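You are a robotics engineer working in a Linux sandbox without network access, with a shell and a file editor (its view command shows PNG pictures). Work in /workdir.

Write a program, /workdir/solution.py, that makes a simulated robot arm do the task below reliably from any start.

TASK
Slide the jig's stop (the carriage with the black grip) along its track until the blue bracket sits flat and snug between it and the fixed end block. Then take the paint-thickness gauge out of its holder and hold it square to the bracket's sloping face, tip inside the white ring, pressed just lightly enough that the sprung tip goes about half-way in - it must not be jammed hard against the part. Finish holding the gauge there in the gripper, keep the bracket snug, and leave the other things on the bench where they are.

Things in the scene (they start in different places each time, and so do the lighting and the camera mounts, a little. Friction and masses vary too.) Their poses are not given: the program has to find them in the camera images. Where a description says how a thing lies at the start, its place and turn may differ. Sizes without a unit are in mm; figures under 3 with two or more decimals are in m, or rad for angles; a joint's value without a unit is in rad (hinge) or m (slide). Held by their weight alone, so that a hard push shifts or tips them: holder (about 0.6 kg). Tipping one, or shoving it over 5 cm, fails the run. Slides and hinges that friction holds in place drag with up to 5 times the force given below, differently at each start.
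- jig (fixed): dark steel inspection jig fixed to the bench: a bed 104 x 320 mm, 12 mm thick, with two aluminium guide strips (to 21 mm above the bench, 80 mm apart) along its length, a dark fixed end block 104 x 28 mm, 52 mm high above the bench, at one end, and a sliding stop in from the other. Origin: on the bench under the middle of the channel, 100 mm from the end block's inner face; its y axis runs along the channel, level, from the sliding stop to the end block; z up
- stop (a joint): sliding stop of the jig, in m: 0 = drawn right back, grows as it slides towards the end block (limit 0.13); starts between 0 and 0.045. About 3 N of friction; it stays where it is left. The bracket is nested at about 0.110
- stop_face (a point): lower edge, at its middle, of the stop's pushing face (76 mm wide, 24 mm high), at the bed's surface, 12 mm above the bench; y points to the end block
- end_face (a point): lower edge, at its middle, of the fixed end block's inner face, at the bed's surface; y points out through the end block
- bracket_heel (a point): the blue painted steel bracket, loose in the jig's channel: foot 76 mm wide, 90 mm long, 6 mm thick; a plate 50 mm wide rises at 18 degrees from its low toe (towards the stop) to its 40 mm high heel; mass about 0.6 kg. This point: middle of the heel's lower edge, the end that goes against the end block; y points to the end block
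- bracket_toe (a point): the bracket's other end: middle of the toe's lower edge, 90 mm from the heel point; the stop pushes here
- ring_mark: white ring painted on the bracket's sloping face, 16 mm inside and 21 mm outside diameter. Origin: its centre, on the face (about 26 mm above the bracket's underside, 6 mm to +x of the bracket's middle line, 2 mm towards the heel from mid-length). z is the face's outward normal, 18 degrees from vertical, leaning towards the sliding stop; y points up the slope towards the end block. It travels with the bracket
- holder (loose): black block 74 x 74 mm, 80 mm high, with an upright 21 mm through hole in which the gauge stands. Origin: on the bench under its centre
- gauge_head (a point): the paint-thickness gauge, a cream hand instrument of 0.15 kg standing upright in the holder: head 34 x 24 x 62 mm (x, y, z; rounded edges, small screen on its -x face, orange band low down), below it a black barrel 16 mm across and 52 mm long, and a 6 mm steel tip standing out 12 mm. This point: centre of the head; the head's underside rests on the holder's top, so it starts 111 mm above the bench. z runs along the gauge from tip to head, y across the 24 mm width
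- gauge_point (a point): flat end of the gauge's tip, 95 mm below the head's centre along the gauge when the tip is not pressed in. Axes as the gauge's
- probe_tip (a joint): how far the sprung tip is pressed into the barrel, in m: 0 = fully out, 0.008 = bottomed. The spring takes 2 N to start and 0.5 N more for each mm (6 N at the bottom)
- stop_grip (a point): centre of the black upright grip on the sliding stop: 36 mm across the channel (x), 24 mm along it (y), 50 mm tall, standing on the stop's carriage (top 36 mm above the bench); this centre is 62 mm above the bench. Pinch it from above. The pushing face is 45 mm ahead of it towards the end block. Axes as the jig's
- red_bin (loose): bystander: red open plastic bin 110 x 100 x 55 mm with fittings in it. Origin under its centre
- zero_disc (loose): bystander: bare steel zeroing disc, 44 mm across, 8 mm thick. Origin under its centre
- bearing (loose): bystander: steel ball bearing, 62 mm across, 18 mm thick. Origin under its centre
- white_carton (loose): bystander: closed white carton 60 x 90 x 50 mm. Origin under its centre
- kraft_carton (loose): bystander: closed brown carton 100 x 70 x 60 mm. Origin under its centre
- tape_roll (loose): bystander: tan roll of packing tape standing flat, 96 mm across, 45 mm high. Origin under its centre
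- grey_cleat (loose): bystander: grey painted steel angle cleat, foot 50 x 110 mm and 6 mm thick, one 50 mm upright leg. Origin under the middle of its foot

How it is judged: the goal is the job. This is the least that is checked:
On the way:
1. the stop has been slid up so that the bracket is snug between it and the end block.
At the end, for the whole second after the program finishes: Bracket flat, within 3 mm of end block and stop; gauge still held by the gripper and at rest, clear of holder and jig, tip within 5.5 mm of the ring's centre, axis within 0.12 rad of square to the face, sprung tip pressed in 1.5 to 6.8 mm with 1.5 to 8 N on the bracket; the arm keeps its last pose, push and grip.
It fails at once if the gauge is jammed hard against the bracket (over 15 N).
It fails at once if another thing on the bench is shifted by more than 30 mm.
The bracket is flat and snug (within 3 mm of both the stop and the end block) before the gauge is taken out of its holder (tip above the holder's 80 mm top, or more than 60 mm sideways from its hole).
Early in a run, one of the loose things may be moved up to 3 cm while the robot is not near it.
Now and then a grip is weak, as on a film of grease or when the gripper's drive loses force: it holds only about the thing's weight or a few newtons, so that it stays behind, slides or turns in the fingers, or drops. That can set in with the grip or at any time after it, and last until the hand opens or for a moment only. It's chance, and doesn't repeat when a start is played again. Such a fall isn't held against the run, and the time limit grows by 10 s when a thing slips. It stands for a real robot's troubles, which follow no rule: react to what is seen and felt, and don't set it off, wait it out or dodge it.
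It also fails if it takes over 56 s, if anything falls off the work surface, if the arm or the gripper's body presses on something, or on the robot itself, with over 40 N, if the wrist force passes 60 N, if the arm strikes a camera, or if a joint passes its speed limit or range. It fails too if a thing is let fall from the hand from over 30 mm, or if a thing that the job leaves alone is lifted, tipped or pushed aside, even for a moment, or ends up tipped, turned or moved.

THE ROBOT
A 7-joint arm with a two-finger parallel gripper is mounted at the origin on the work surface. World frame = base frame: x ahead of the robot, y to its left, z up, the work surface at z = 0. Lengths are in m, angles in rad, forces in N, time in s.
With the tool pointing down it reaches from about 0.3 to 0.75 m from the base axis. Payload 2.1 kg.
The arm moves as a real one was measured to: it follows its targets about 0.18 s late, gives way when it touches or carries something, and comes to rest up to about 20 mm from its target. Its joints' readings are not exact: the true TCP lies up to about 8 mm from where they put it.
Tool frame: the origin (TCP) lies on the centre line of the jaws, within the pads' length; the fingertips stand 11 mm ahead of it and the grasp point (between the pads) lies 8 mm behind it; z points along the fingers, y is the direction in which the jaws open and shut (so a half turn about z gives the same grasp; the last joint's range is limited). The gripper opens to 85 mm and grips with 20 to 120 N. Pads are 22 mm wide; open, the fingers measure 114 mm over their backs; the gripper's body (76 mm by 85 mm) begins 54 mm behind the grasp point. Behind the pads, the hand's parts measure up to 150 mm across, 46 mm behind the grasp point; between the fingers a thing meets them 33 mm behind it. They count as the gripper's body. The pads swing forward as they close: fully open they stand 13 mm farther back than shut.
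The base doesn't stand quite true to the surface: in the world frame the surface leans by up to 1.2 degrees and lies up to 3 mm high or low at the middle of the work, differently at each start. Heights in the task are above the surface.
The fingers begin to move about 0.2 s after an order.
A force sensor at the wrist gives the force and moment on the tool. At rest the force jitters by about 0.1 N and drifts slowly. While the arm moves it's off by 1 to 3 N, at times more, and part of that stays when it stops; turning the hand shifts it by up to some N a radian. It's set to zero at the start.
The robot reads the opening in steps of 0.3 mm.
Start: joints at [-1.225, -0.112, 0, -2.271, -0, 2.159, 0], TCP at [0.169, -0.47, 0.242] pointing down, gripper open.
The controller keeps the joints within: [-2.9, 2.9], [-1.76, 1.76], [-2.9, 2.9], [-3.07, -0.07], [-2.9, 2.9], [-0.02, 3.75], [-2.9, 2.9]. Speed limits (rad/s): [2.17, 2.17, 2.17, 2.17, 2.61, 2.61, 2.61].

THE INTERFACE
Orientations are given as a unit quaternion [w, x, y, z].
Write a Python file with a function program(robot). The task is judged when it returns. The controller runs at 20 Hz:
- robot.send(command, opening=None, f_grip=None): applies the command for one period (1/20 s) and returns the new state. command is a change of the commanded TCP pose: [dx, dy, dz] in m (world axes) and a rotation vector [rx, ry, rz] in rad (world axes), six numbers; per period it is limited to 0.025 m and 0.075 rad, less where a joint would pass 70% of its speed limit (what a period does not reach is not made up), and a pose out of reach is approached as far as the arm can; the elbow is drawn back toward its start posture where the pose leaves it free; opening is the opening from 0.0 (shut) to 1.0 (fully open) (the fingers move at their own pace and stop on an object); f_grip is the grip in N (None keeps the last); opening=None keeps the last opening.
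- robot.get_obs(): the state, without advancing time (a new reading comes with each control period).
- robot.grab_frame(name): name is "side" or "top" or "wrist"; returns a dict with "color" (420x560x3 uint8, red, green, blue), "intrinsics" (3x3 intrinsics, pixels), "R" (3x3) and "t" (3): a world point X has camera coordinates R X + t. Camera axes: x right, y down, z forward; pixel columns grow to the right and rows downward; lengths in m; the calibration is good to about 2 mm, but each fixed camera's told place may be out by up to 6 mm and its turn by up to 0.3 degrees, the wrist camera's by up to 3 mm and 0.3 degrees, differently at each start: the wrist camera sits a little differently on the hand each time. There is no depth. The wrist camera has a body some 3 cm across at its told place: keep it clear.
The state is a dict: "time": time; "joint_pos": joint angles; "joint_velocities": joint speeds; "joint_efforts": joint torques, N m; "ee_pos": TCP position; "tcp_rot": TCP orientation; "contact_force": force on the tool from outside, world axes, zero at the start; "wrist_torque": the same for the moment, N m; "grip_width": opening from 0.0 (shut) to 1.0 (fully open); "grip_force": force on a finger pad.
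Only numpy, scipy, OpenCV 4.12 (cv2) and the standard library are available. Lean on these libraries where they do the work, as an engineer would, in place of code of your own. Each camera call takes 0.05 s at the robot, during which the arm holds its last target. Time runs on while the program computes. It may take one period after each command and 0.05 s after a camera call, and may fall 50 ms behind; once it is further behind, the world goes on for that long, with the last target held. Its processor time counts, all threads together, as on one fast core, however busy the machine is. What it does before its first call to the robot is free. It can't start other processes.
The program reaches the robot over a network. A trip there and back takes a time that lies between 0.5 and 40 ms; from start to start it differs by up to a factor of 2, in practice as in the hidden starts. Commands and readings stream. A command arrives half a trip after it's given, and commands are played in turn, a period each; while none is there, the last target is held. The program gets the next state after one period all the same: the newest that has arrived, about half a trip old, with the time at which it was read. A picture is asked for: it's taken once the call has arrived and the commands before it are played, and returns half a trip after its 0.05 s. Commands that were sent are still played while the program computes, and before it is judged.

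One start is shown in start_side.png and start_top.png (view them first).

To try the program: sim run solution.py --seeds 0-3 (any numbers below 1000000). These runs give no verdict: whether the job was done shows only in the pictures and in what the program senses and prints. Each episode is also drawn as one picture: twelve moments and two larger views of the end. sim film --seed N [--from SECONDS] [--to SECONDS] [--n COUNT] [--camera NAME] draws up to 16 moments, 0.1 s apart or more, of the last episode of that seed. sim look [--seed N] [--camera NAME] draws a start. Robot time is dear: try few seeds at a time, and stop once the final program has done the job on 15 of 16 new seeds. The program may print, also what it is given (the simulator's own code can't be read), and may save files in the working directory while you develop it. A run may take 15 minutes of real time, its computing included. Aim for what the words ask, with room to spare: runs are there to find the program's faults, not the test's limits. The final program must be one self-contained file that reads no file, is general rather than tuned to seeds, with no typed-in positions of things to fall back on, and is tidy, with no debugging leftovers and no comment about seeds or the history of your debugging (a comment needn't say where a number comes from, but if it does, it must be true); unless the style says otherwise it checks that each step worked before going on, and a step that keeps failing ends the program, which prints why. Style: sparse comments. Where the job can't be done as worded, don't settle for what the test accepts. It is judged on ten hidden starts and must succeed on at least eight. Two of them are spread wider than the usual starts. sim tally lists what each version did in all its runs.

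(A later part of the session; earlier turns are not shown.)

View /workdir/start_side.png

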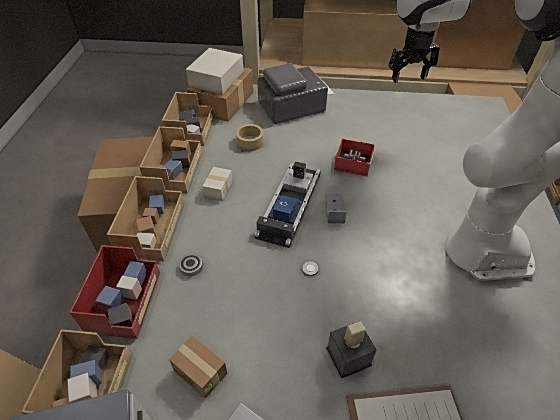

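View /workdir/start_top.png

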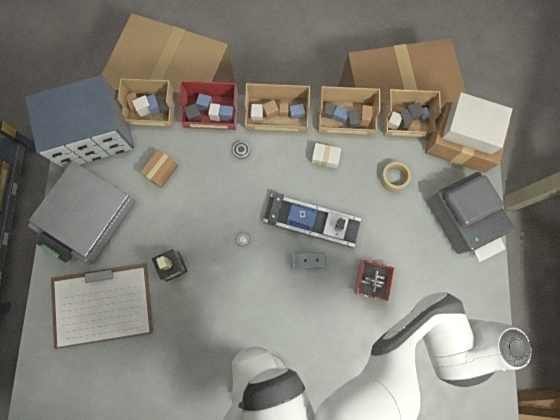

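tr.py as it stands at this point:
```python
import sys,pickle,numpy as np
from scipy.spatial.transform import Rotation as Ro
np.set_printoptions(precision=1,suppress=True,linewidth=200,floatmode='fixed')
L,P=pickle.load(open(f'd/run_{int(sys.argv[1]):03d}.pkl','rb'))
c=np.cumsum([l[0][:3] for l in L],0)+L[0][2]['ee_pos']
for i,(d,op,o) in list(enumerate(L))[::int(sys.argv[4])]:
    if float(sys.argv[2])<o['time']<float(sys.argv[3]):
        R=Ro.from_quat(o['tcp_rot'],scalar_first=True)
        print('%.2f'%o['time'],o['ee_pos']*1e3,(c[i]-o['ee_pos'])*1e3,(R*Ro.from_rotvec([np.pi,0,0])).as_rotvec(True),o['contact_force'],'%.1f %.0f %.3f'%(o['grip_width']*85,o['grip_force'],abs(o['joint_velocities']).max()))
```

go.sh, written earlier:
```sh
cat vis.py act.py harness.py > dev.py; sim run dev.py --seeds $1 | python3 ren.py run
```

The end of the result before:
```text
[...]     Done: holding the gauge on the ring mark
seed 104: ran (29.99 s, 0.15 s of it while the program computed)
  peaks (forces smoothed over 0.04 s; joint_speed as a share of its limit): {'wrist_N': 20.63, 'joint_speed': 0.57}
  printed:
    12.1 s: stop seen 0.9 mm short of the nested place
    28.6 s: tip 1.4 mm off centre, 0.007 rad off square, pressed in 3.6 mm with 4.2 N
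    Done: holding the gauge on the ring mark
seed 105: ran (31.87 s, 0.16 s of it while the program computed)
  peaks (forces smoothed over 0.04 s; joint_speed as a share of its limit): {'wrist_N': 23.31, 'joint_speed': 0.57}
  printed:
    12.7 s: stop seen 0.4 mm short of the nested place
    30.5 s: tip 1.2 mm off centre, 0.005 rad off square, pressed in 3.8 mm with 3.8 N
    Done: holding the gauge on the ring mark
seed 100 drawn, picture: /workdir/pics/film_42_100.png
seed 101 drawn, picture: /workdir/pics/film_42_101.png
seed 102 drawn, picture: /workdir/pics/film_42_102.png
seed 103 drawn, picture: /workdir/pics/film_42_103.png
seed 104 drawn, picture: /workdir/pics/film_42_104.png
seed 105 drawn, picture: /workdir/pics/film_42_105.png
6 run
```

```bash
cd /workdir; sim film --seed 103 --from 17.4 --to 24.9 --n 16 --camera wrist | tee f.txt; cp $(grep -o '/workdir/pics/.*png' f.txt) m.png; cat solution.py harness.py > /dev/null; sim run solution.py --seeds 106-110 | grep -v printed
```

View /workdir/m.png

```text
picture: /workdir/pics/part_0_103.png
seed 106: ran (31.67 s, 0.16 s of it while the program computed)
  peaks (forces smoothed over 0.04 s; joint_speed as a share of its limit): {'wrist_N': 7.42, 'joint_speed': 0.56}
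    11.2 s: stop seen 0.7 mm short of the nested place
    30.3 s: tip 1.5 mm off centre, 0.004 rad off square, pressed in 3.7 mm with 4.0 N
    Done: holding the gauge on the ring mark
seed 107: ran (29.67 s, 0.16 s of it while the program computed)
  peaks (forces smoothed over 0.04 s; joint_speed as a share of its limit): {'wrist_N': 15.29, 'joint_speed': 0.54}
    11.9 s: stop seen 0.4 mm short of the nested place
    28.3 s: tip 1.6 mm off centre, 0.006 rad off square, pressed in 3.7 mm with 3.7 N
    Done: holding the gauge on the ring mark
seed 108: ran (28.25 s, 0.16 s of it while the program computed)
  peaks (forces smoothed over 0.04 s; joint_speed as a share of its limit): {'wrist_N': 21.2, 'joint_speed': 0.38}
    12.2 s: stop seen 0.8 mm short of the nested place
    26.8 s: tip 1.1 mm off centre, 0.004 rad off square, pressed in 3.5 mm with 3.8 N
    Done: holding the gauge on the ring mark
seed 109: ran (49.37 s, 0.17 s of it while the program computed)
  peaks (forces smoothed over 0.04 s; joint_speed as a share of its limit): {'wrist_N': 13.11, 'joint_speed': 0.5}
    11.1 s: stop seen 0.6 mm short of the nested place
    18.9 s: the grip on the gauge did not hold
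    28.1 s: the grip on the gauge did not hold
    48.0 s: tip 1.6 mm off centre, 0.003 rad off square, pressed in 3.8 mm with 3.6 N
    Done: holding the gauge on the ring mark
seed 110: ran (29.32 s, 0.15 s of it while the program computed)
  peaks (forces smoothed over 0.04 s; joint_speed as a share of its limit): {'wrist_N': 15.83, 'joint_speed': 0.5}
    12.2 s: stop seen 1.0 mm short of the nested place
    27.9 s: tip 1.2 mm off centre, 0.004 rad off square, pressed in 4.1 mm with 3.9 N
    Done: holding the gauge on the ring mark
seed 106 drawn, picture: /workdir/pics/film_47_106.png
seed 107 drawn, picture: /workdir/pics/film_47_107.png
seed 108 drawn, picture: /workdir/pics/film_47_108.png
seed 109 drawn, picture: /workdir/pics/film_47_109.png
seed 110 drawn, picture: /workdir/pics/film_47_110.png
5 run
```

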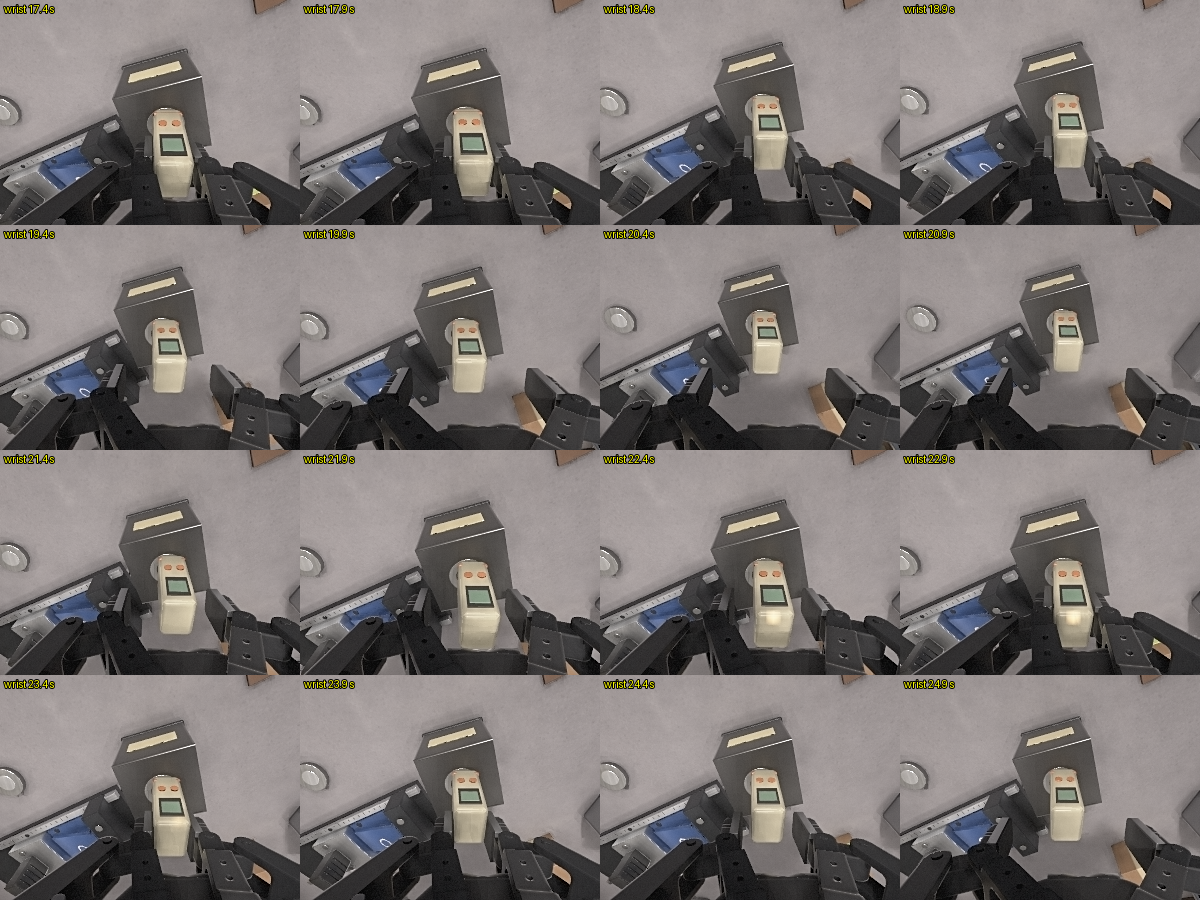

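```bash
cd /workdir; sim film --seed 109 --from 23.5 --to 36 --n 16 --camera wrist | tee f.txt; cp $(grep -o '/workdir/pics/.*png' f.txt) m.png; sim film --seed 106 --from 5.6 --to 11.3 --n 16 --camera wrist | tee f.txt; cp $(grep -o '/workdir/pics/.*png' f.txt) m2.png
```

View /workdir/m.png

View /workdir/m2.png

View /workdir/pics/film_47_106.png

```text
picture: /workdir/pics/part_1_109.png
picture: /workdir/pics/part_2_106.png
```

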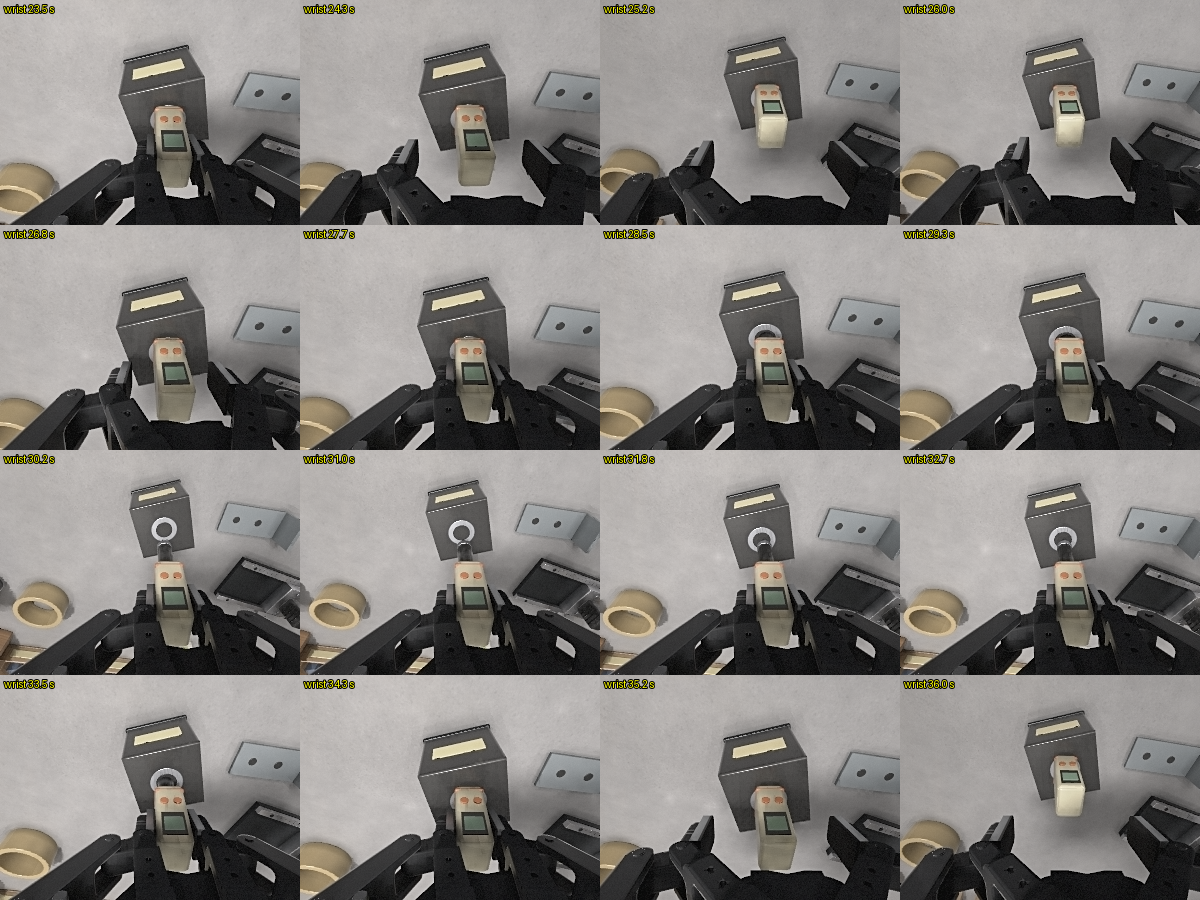

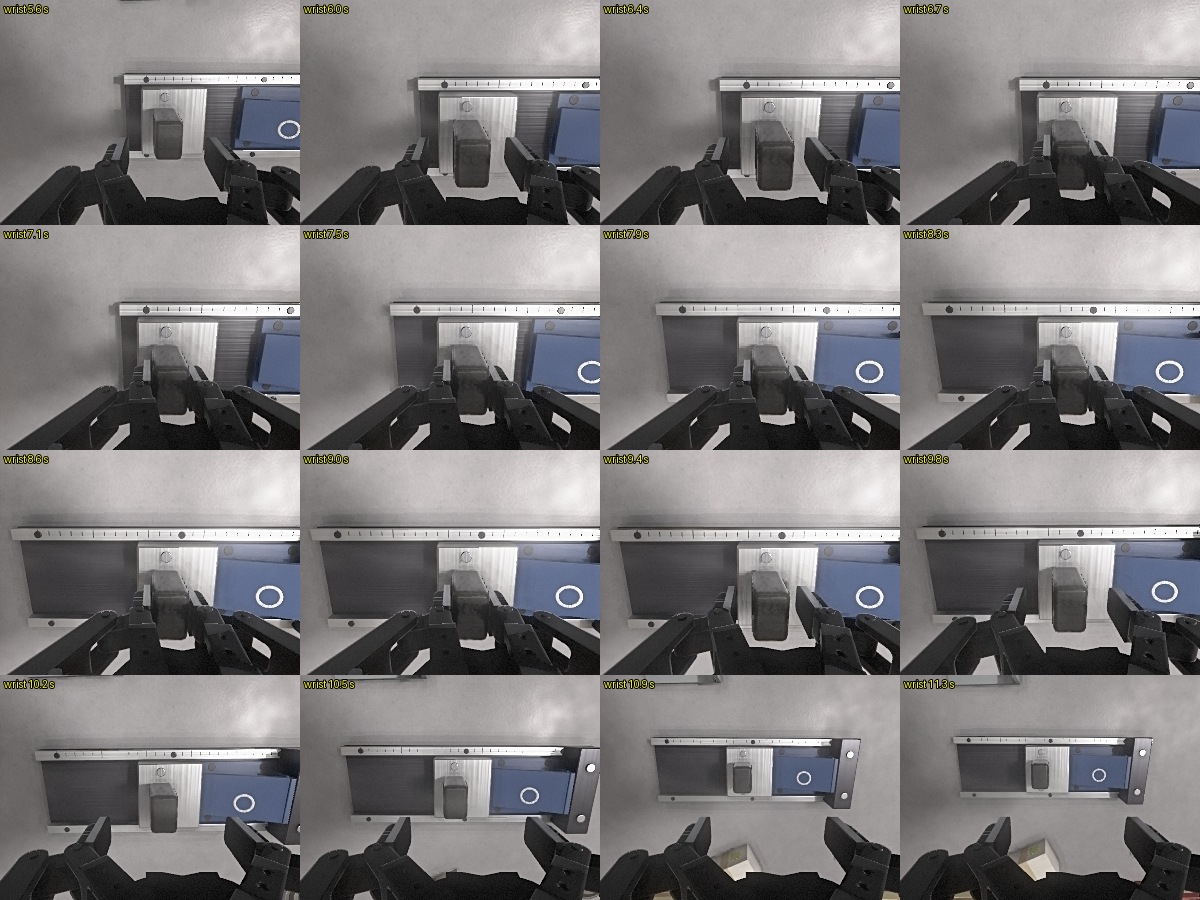

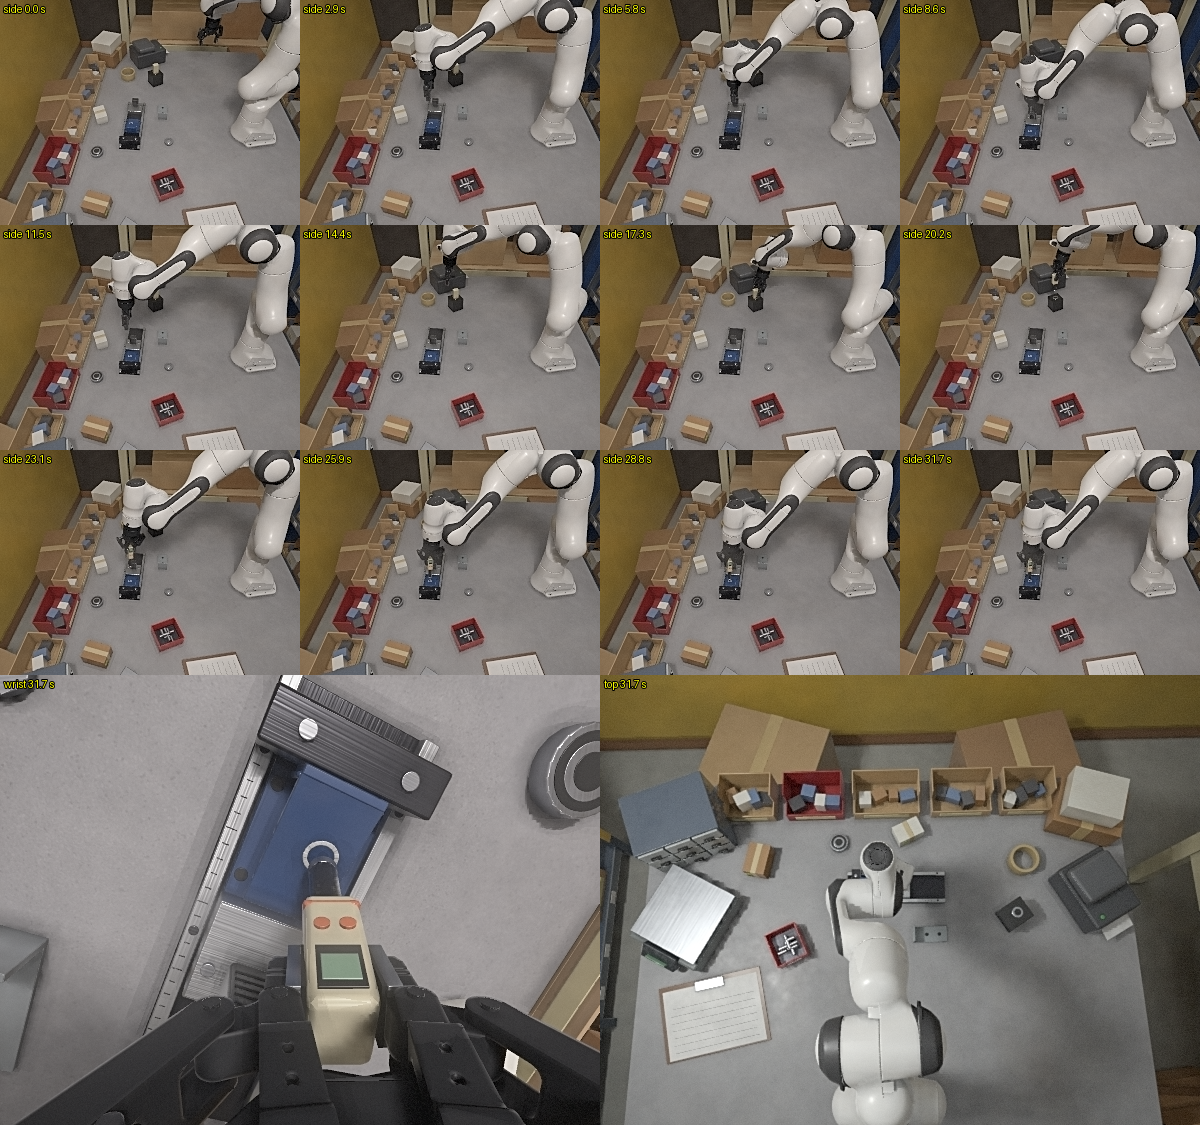

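```bash
cd /workdir; sh go.sh 109; sh go.sh 106; python3 tr.py 106 6.4 9.6 2
```

```text
seed 109: ran (28.18 s, 0.31 s of it while the program computed)
  peaks (forces smoothed over 0.04 s; joint_speed as a share of its limit): {'wrist_N': 12.97, 'joint_speed': 0.5}
  printed:
    mount [1.675 1.552 0.367] 0.9565217391304348
       grasp 6.6667 [-1.784 -1.521  0.317] [-2.185  0.466  4.32 ]
       push -1.847812509852581 22.452009882123626 9.918433762220054 [ -1.645 -22.309   3.512]
       ring [ 0.27 -0.2   0.  ] 1.0
    11.1 s: stop seen 0.5 mm short of the nested place
       locate 13.2583 [ 360.912 -272.268  117.99 ] [-2.065  2.212  6.99 ] 0.29643772649848965 0.7850722074508667 0.8405797101449275
       aim 14.9417 [-0.261  2.156  2.245] [-0.012  0.006 -0.003] 1.0 1.0
       held [-1.766  0.06   2.872] [ -0.171  -0.177 -96.867] [-0.001 -0.019 -0.   ] 0.81 1.0
       held [-1.741  0.06   3.008] [ -0.104  -0.094 -95.12 ] [-0.001 -0.002 -0.   ] 1.0 1.0
       held [-1.732  0.093  2.99 ] [  0.08   -0.117 -94.98 ] [-0.001  0.001 -0.   ] 1.0 1.0
       held [-1.667  0.238  2.982] [  0.315  -0.245 -94.971] [-0.001  0.003 -0.   ] 0.81 1.0
       held [-1.672  0.261  2.961] [ -0.076  -0.108 -94.982] [-0.001 -0.001 -0.   ] 0.88 1.0
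       ring [-5.295  2.751  1.269] 1.0
       touch -0.932841010736124 [ 0.772  0.233 -4.594] [-0.413 -0.565  4.024]
       held [-1.679  0.253  3.036] [ -0.296  -0.026 -95.073] [-0.    -0.003 -0.   ] 0.9 1.0
       ring [-1.005  0.298  0.   ] 0.72
    26.7 s: tip 1.0 mm off centre, 0.003 rad off square, pressed in 3.7 mm with 4.0 N
    Done: holding the gauge on the ring mark
seed 109 drawn, picture: /workdir/pics/film_48_109.png
1 run
seed 106: ran (31.77 s, 0.31 s of it while the program computed)
  peaks (forces smoothed over 0.04 s; joint_speed as a share of its limit): {'wrist_N': 7.42, 'joint_speed': 0.56}
  printed:
    mount [-0.3    0.198  0.703] 0.9
       grasp 6.8917 [-0.906 -1.236  0.476] [-1.871  1.227  3.576]
       push -3.683696604636577 13.135668657369674 4.319941514613956 [  0.305 -13.148  -1.784]
       ring [ 0.728 -0.29  -0.   ] 1.0
    11.3 s: stop seen 0.6 mm short of the nested place
       locate 13.7417 [ 476.802 -409.1    108.4  ] [-5.05  -0.553 -2.6  ] 0.41792157153250326 0.8234895467758179 0.9848484848484849
       aim 15.7417 [ 1.138  2.611 -0.264] [-0.006  0.006  0.004] 0.48976403 0.9887640449438202
       held [-2.003 -0.094  1.925] [ -0.212  -0.054 -96.049] [-0.001 -0.014 -0.001] 0.51 1.0
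       held [-1.937 -0.091  1.977] [  0.231  -0.135 -95.027] [-0.001  0.002 -0.   ] 0.47 1.0
       held [-1.888 -0.046  1.975] [  0.199  -0.161 -94.982] [-0.001  0.002 -0.   ] 0.4 0.99
       held [-1.965  0.094  1.975] [ -0.621  -0.208 -95.023] [-0.001 -0.006  0.   ] 0.87 0.99
       held [-1.955  0.125  1.967] [ -0.004  -0.081 -94.989] [-0.001 -0.     0.   ] 0.87 0.99
       ring [-5.233  2.518  0.691] 1.0
       touch -0.9773317628220396 [ 0.621  1.197 -4.656] [0.361 0.719 4.019]
       held [-1.932  0.129  1.988] [  0.06   -0.044 -95.013] [-0.  0.  0.] 0.89 0.99
       ring [-1.313 -0.709  0.   ] 0.7
    30.3 s: tip 1.5 mm off centre, 0.004 rad off square, pressed in 3.7 mm with 4.0 N
    Done: holding the gauge on the ring mark
seed 106 drawn, picture: /workdir/pics/film_49_106.png
1 run
6.49 [ 586.2 -149.3   62.1] [ 3.4 -1.4  2.2] [-0.4 -0.5 -0.5] [-0.1 -0.3  0.0] 58.8 0 0.025
6.59 [ 586.2 -149.5   62.0] [ 3.4 -1.2  2.2] [-0.4 -0.5 -0.5] [-0.2 -0.2 -0.1] 45.2 0 0.022
6.69 [ 586.1 -149.7   62.0] [ 3.4 -1.0  2.3] [-0.5 -0.5 -0.4] [-1.4  5.3  6.3] 30.1 4 0.091
6.79 [ 586.4 -148.8   62.3] [ 3.2 -1.9  2.0] [-0.5 -0.5 -0.4] [-1.4  0.8  0.3] 23.0 81 0.018
6.89 [ 586.4 -148.8   62.3] [ 3.2 -1.9  2.0] [-0.6 -0.5 -0.3] [-1.8  0.8  3.5] 23.0 81 0.006
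6.99 [ 586.4 -148.8   62.2] [0.8 7.2 4.3] [-0.6 -0.5 -0.3] [-1.8  1.0  3.9] 23.0 81 0.011
7.09 [ 586.5 -148.6   62.3] [-0.0 15.6  6.7] [-0.6 -0.5 -0.4] [-3.0 -3.0  3.0] 23.0 81 0.054
7.19 [ 586.5 -148.0   62.4] [-0.5 23.5  7.7] [-0.7 -0.5 -0.4] [-2.6 -4.0  1.5] 23.0 81 0.047
7.29 [ 586.6 -144.2   62.4] [-0.7 28.2  7.8] [-0.7 -0.4 -0.4] [-2.5 -4.4  0.8] 23.0 81 0.094
7.39 [ 586.8 -137.0   62.5] [-1.1 29.0  7.8] [-0.7 -0.4 -0.4] [-2.0 -3.8  0.4] 23.0 81 0.137
7.49 [ 587.1 -128.0   62.6] [-1.5 28.0  7.7] [-0.7 -0.4 -0.4] [-1.5 -3.6  0.4] 23.0 80 0.153
7.59 [ 587.3 -118.7   62.7] [-1.9 26.7  7.6] [-0.7 -0.4 -0.4] [-1.9 -3.8  0.5] 23.0 80 0.149
7.69 [ 587.6 -110.0   62.8] [-2.3 25.9  7.5] [-0.7 -0.5 -0.4] [-1.3 -3.7  0.4] 23.0 80 0.139
7.79 [ 587.8 -101.9   62.9] [-2.6 25.8  7.5] [-0.7 -0.5 -0.4] [-1.1 -5.6  0.3] 23.0 80 0.156
7.89 [588.0 -95.0  63.0] [-2.9 26.9  7.4] [-0.7 -0.6 -0.4] [-0.9 -4.6  0.5] 23.0 80 0.112
7.99 [588.2 -88.2  63.0] [-3.1 28.1  7.3] [-0.7 -0.6 -0.4] [-1.0 -5.4  0.1] 23.0 80 0.118
8.09 [588.4 -80.8  63.1] [-3.4 28.2  7.3] [-0.7 -0.6 -0.4] [-0.6 -5.3  0.0] 23.0 80 0.129
8.19 [588.7 -72.9  63.2] [-3.6 25.5  7.2] [-0.7 -0.6 -0.4] [-0.2 -5.1  0.4] 23.0 80 0.135
8.29 [588.9 -65.1  63.3] [-3.9 22.0  7.1] [-0.7 -0.7 -0.4] [ 0.3 -4.6  0.0] 23.0 80 0.123
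8.39 [589.1 -58.4  63.4] [-4.0 19.1  7.1] [-0.7 -0.7 -0.4] [-0.1 -4.4  0.1] 23.0 80 0.100
8.49 [589.2 -53.3  63.4] [-4.2 17.0  7.0] [-0.7 -0.7 -0.4] [ 0.1 -4.5  0.2] 23.0 80 0.074
8.59 [589.3 -49.8  63.5] [-4.3 16.0  6.9] [-0.7 -0.7 -0.4] [  0.4 -13.6  -1.9] 23.0 80 0.081
8.69 [589.3 -49.9  63.5] [-4.1  9.1  6.9] [-0.8 -0.8 -0.4] [ 0.2 -7.1  0.2] 23.0 80 0.006
8.79 [589.3 -50.0  63.5] [-3.7  4.0  6.7] [-0.8 -0.8 -0.4] [ 0.4 -5.0  0.0] 23.0 80 0.001
8.89 [589.3 -50.1  63.5] [-3.1  2.8  6.5] [-0.7 -0.8 -0.4] [ 0.6 -3.8 -0.3] 23.0 80 0.017
8.99 [589.3 -50.1  63.5] [-3.0  1.7  6.5] [-0.7 -0.8 -0.5] [ 1.1 -2.8 -1.1] 23.0 81 0.025
9.09 [589.3 -50.1  63.5] [-3.0 -0.1  6.5] [-0.6 -0.8 -0.5] [ 1.5 -2.4 -1.7] 23.0 81 0.011
9.19 [589.3 -50.2  63.5] [-3.0 -0.1  6.5] [-0.6 -0.8 -0.5] [  5.4  -1.3 -13.8] 23.5 33 0.031
9.29 [588.8 -50.2  63.1] [-2.6 -0.1  6.9] [-0.6 -0.7 -0.5] [-0.4 -0.6  0.1] 37.5 0 0.002
9.39 [588.8 -50.2  63.1] [-2.6 -0.0  6.9] [-0.6 -0.7 -0.5] [-0.4 -0.4  0.2] 46.8 0 0.002
9.49 [588.8 -50.4  63.1] [-2.6  0.1  6.9] [-0.6 -0.7 -0.5] [-0.3 -0.6  0.1] 46.8 0 0.005
9.59 [588.8 -50.6  63.1] [-4.0  0.6 16.3] [-0.6 -0.7 -0.5] [-0.5 -0.5  0.0] 46.8 0 0.004
```

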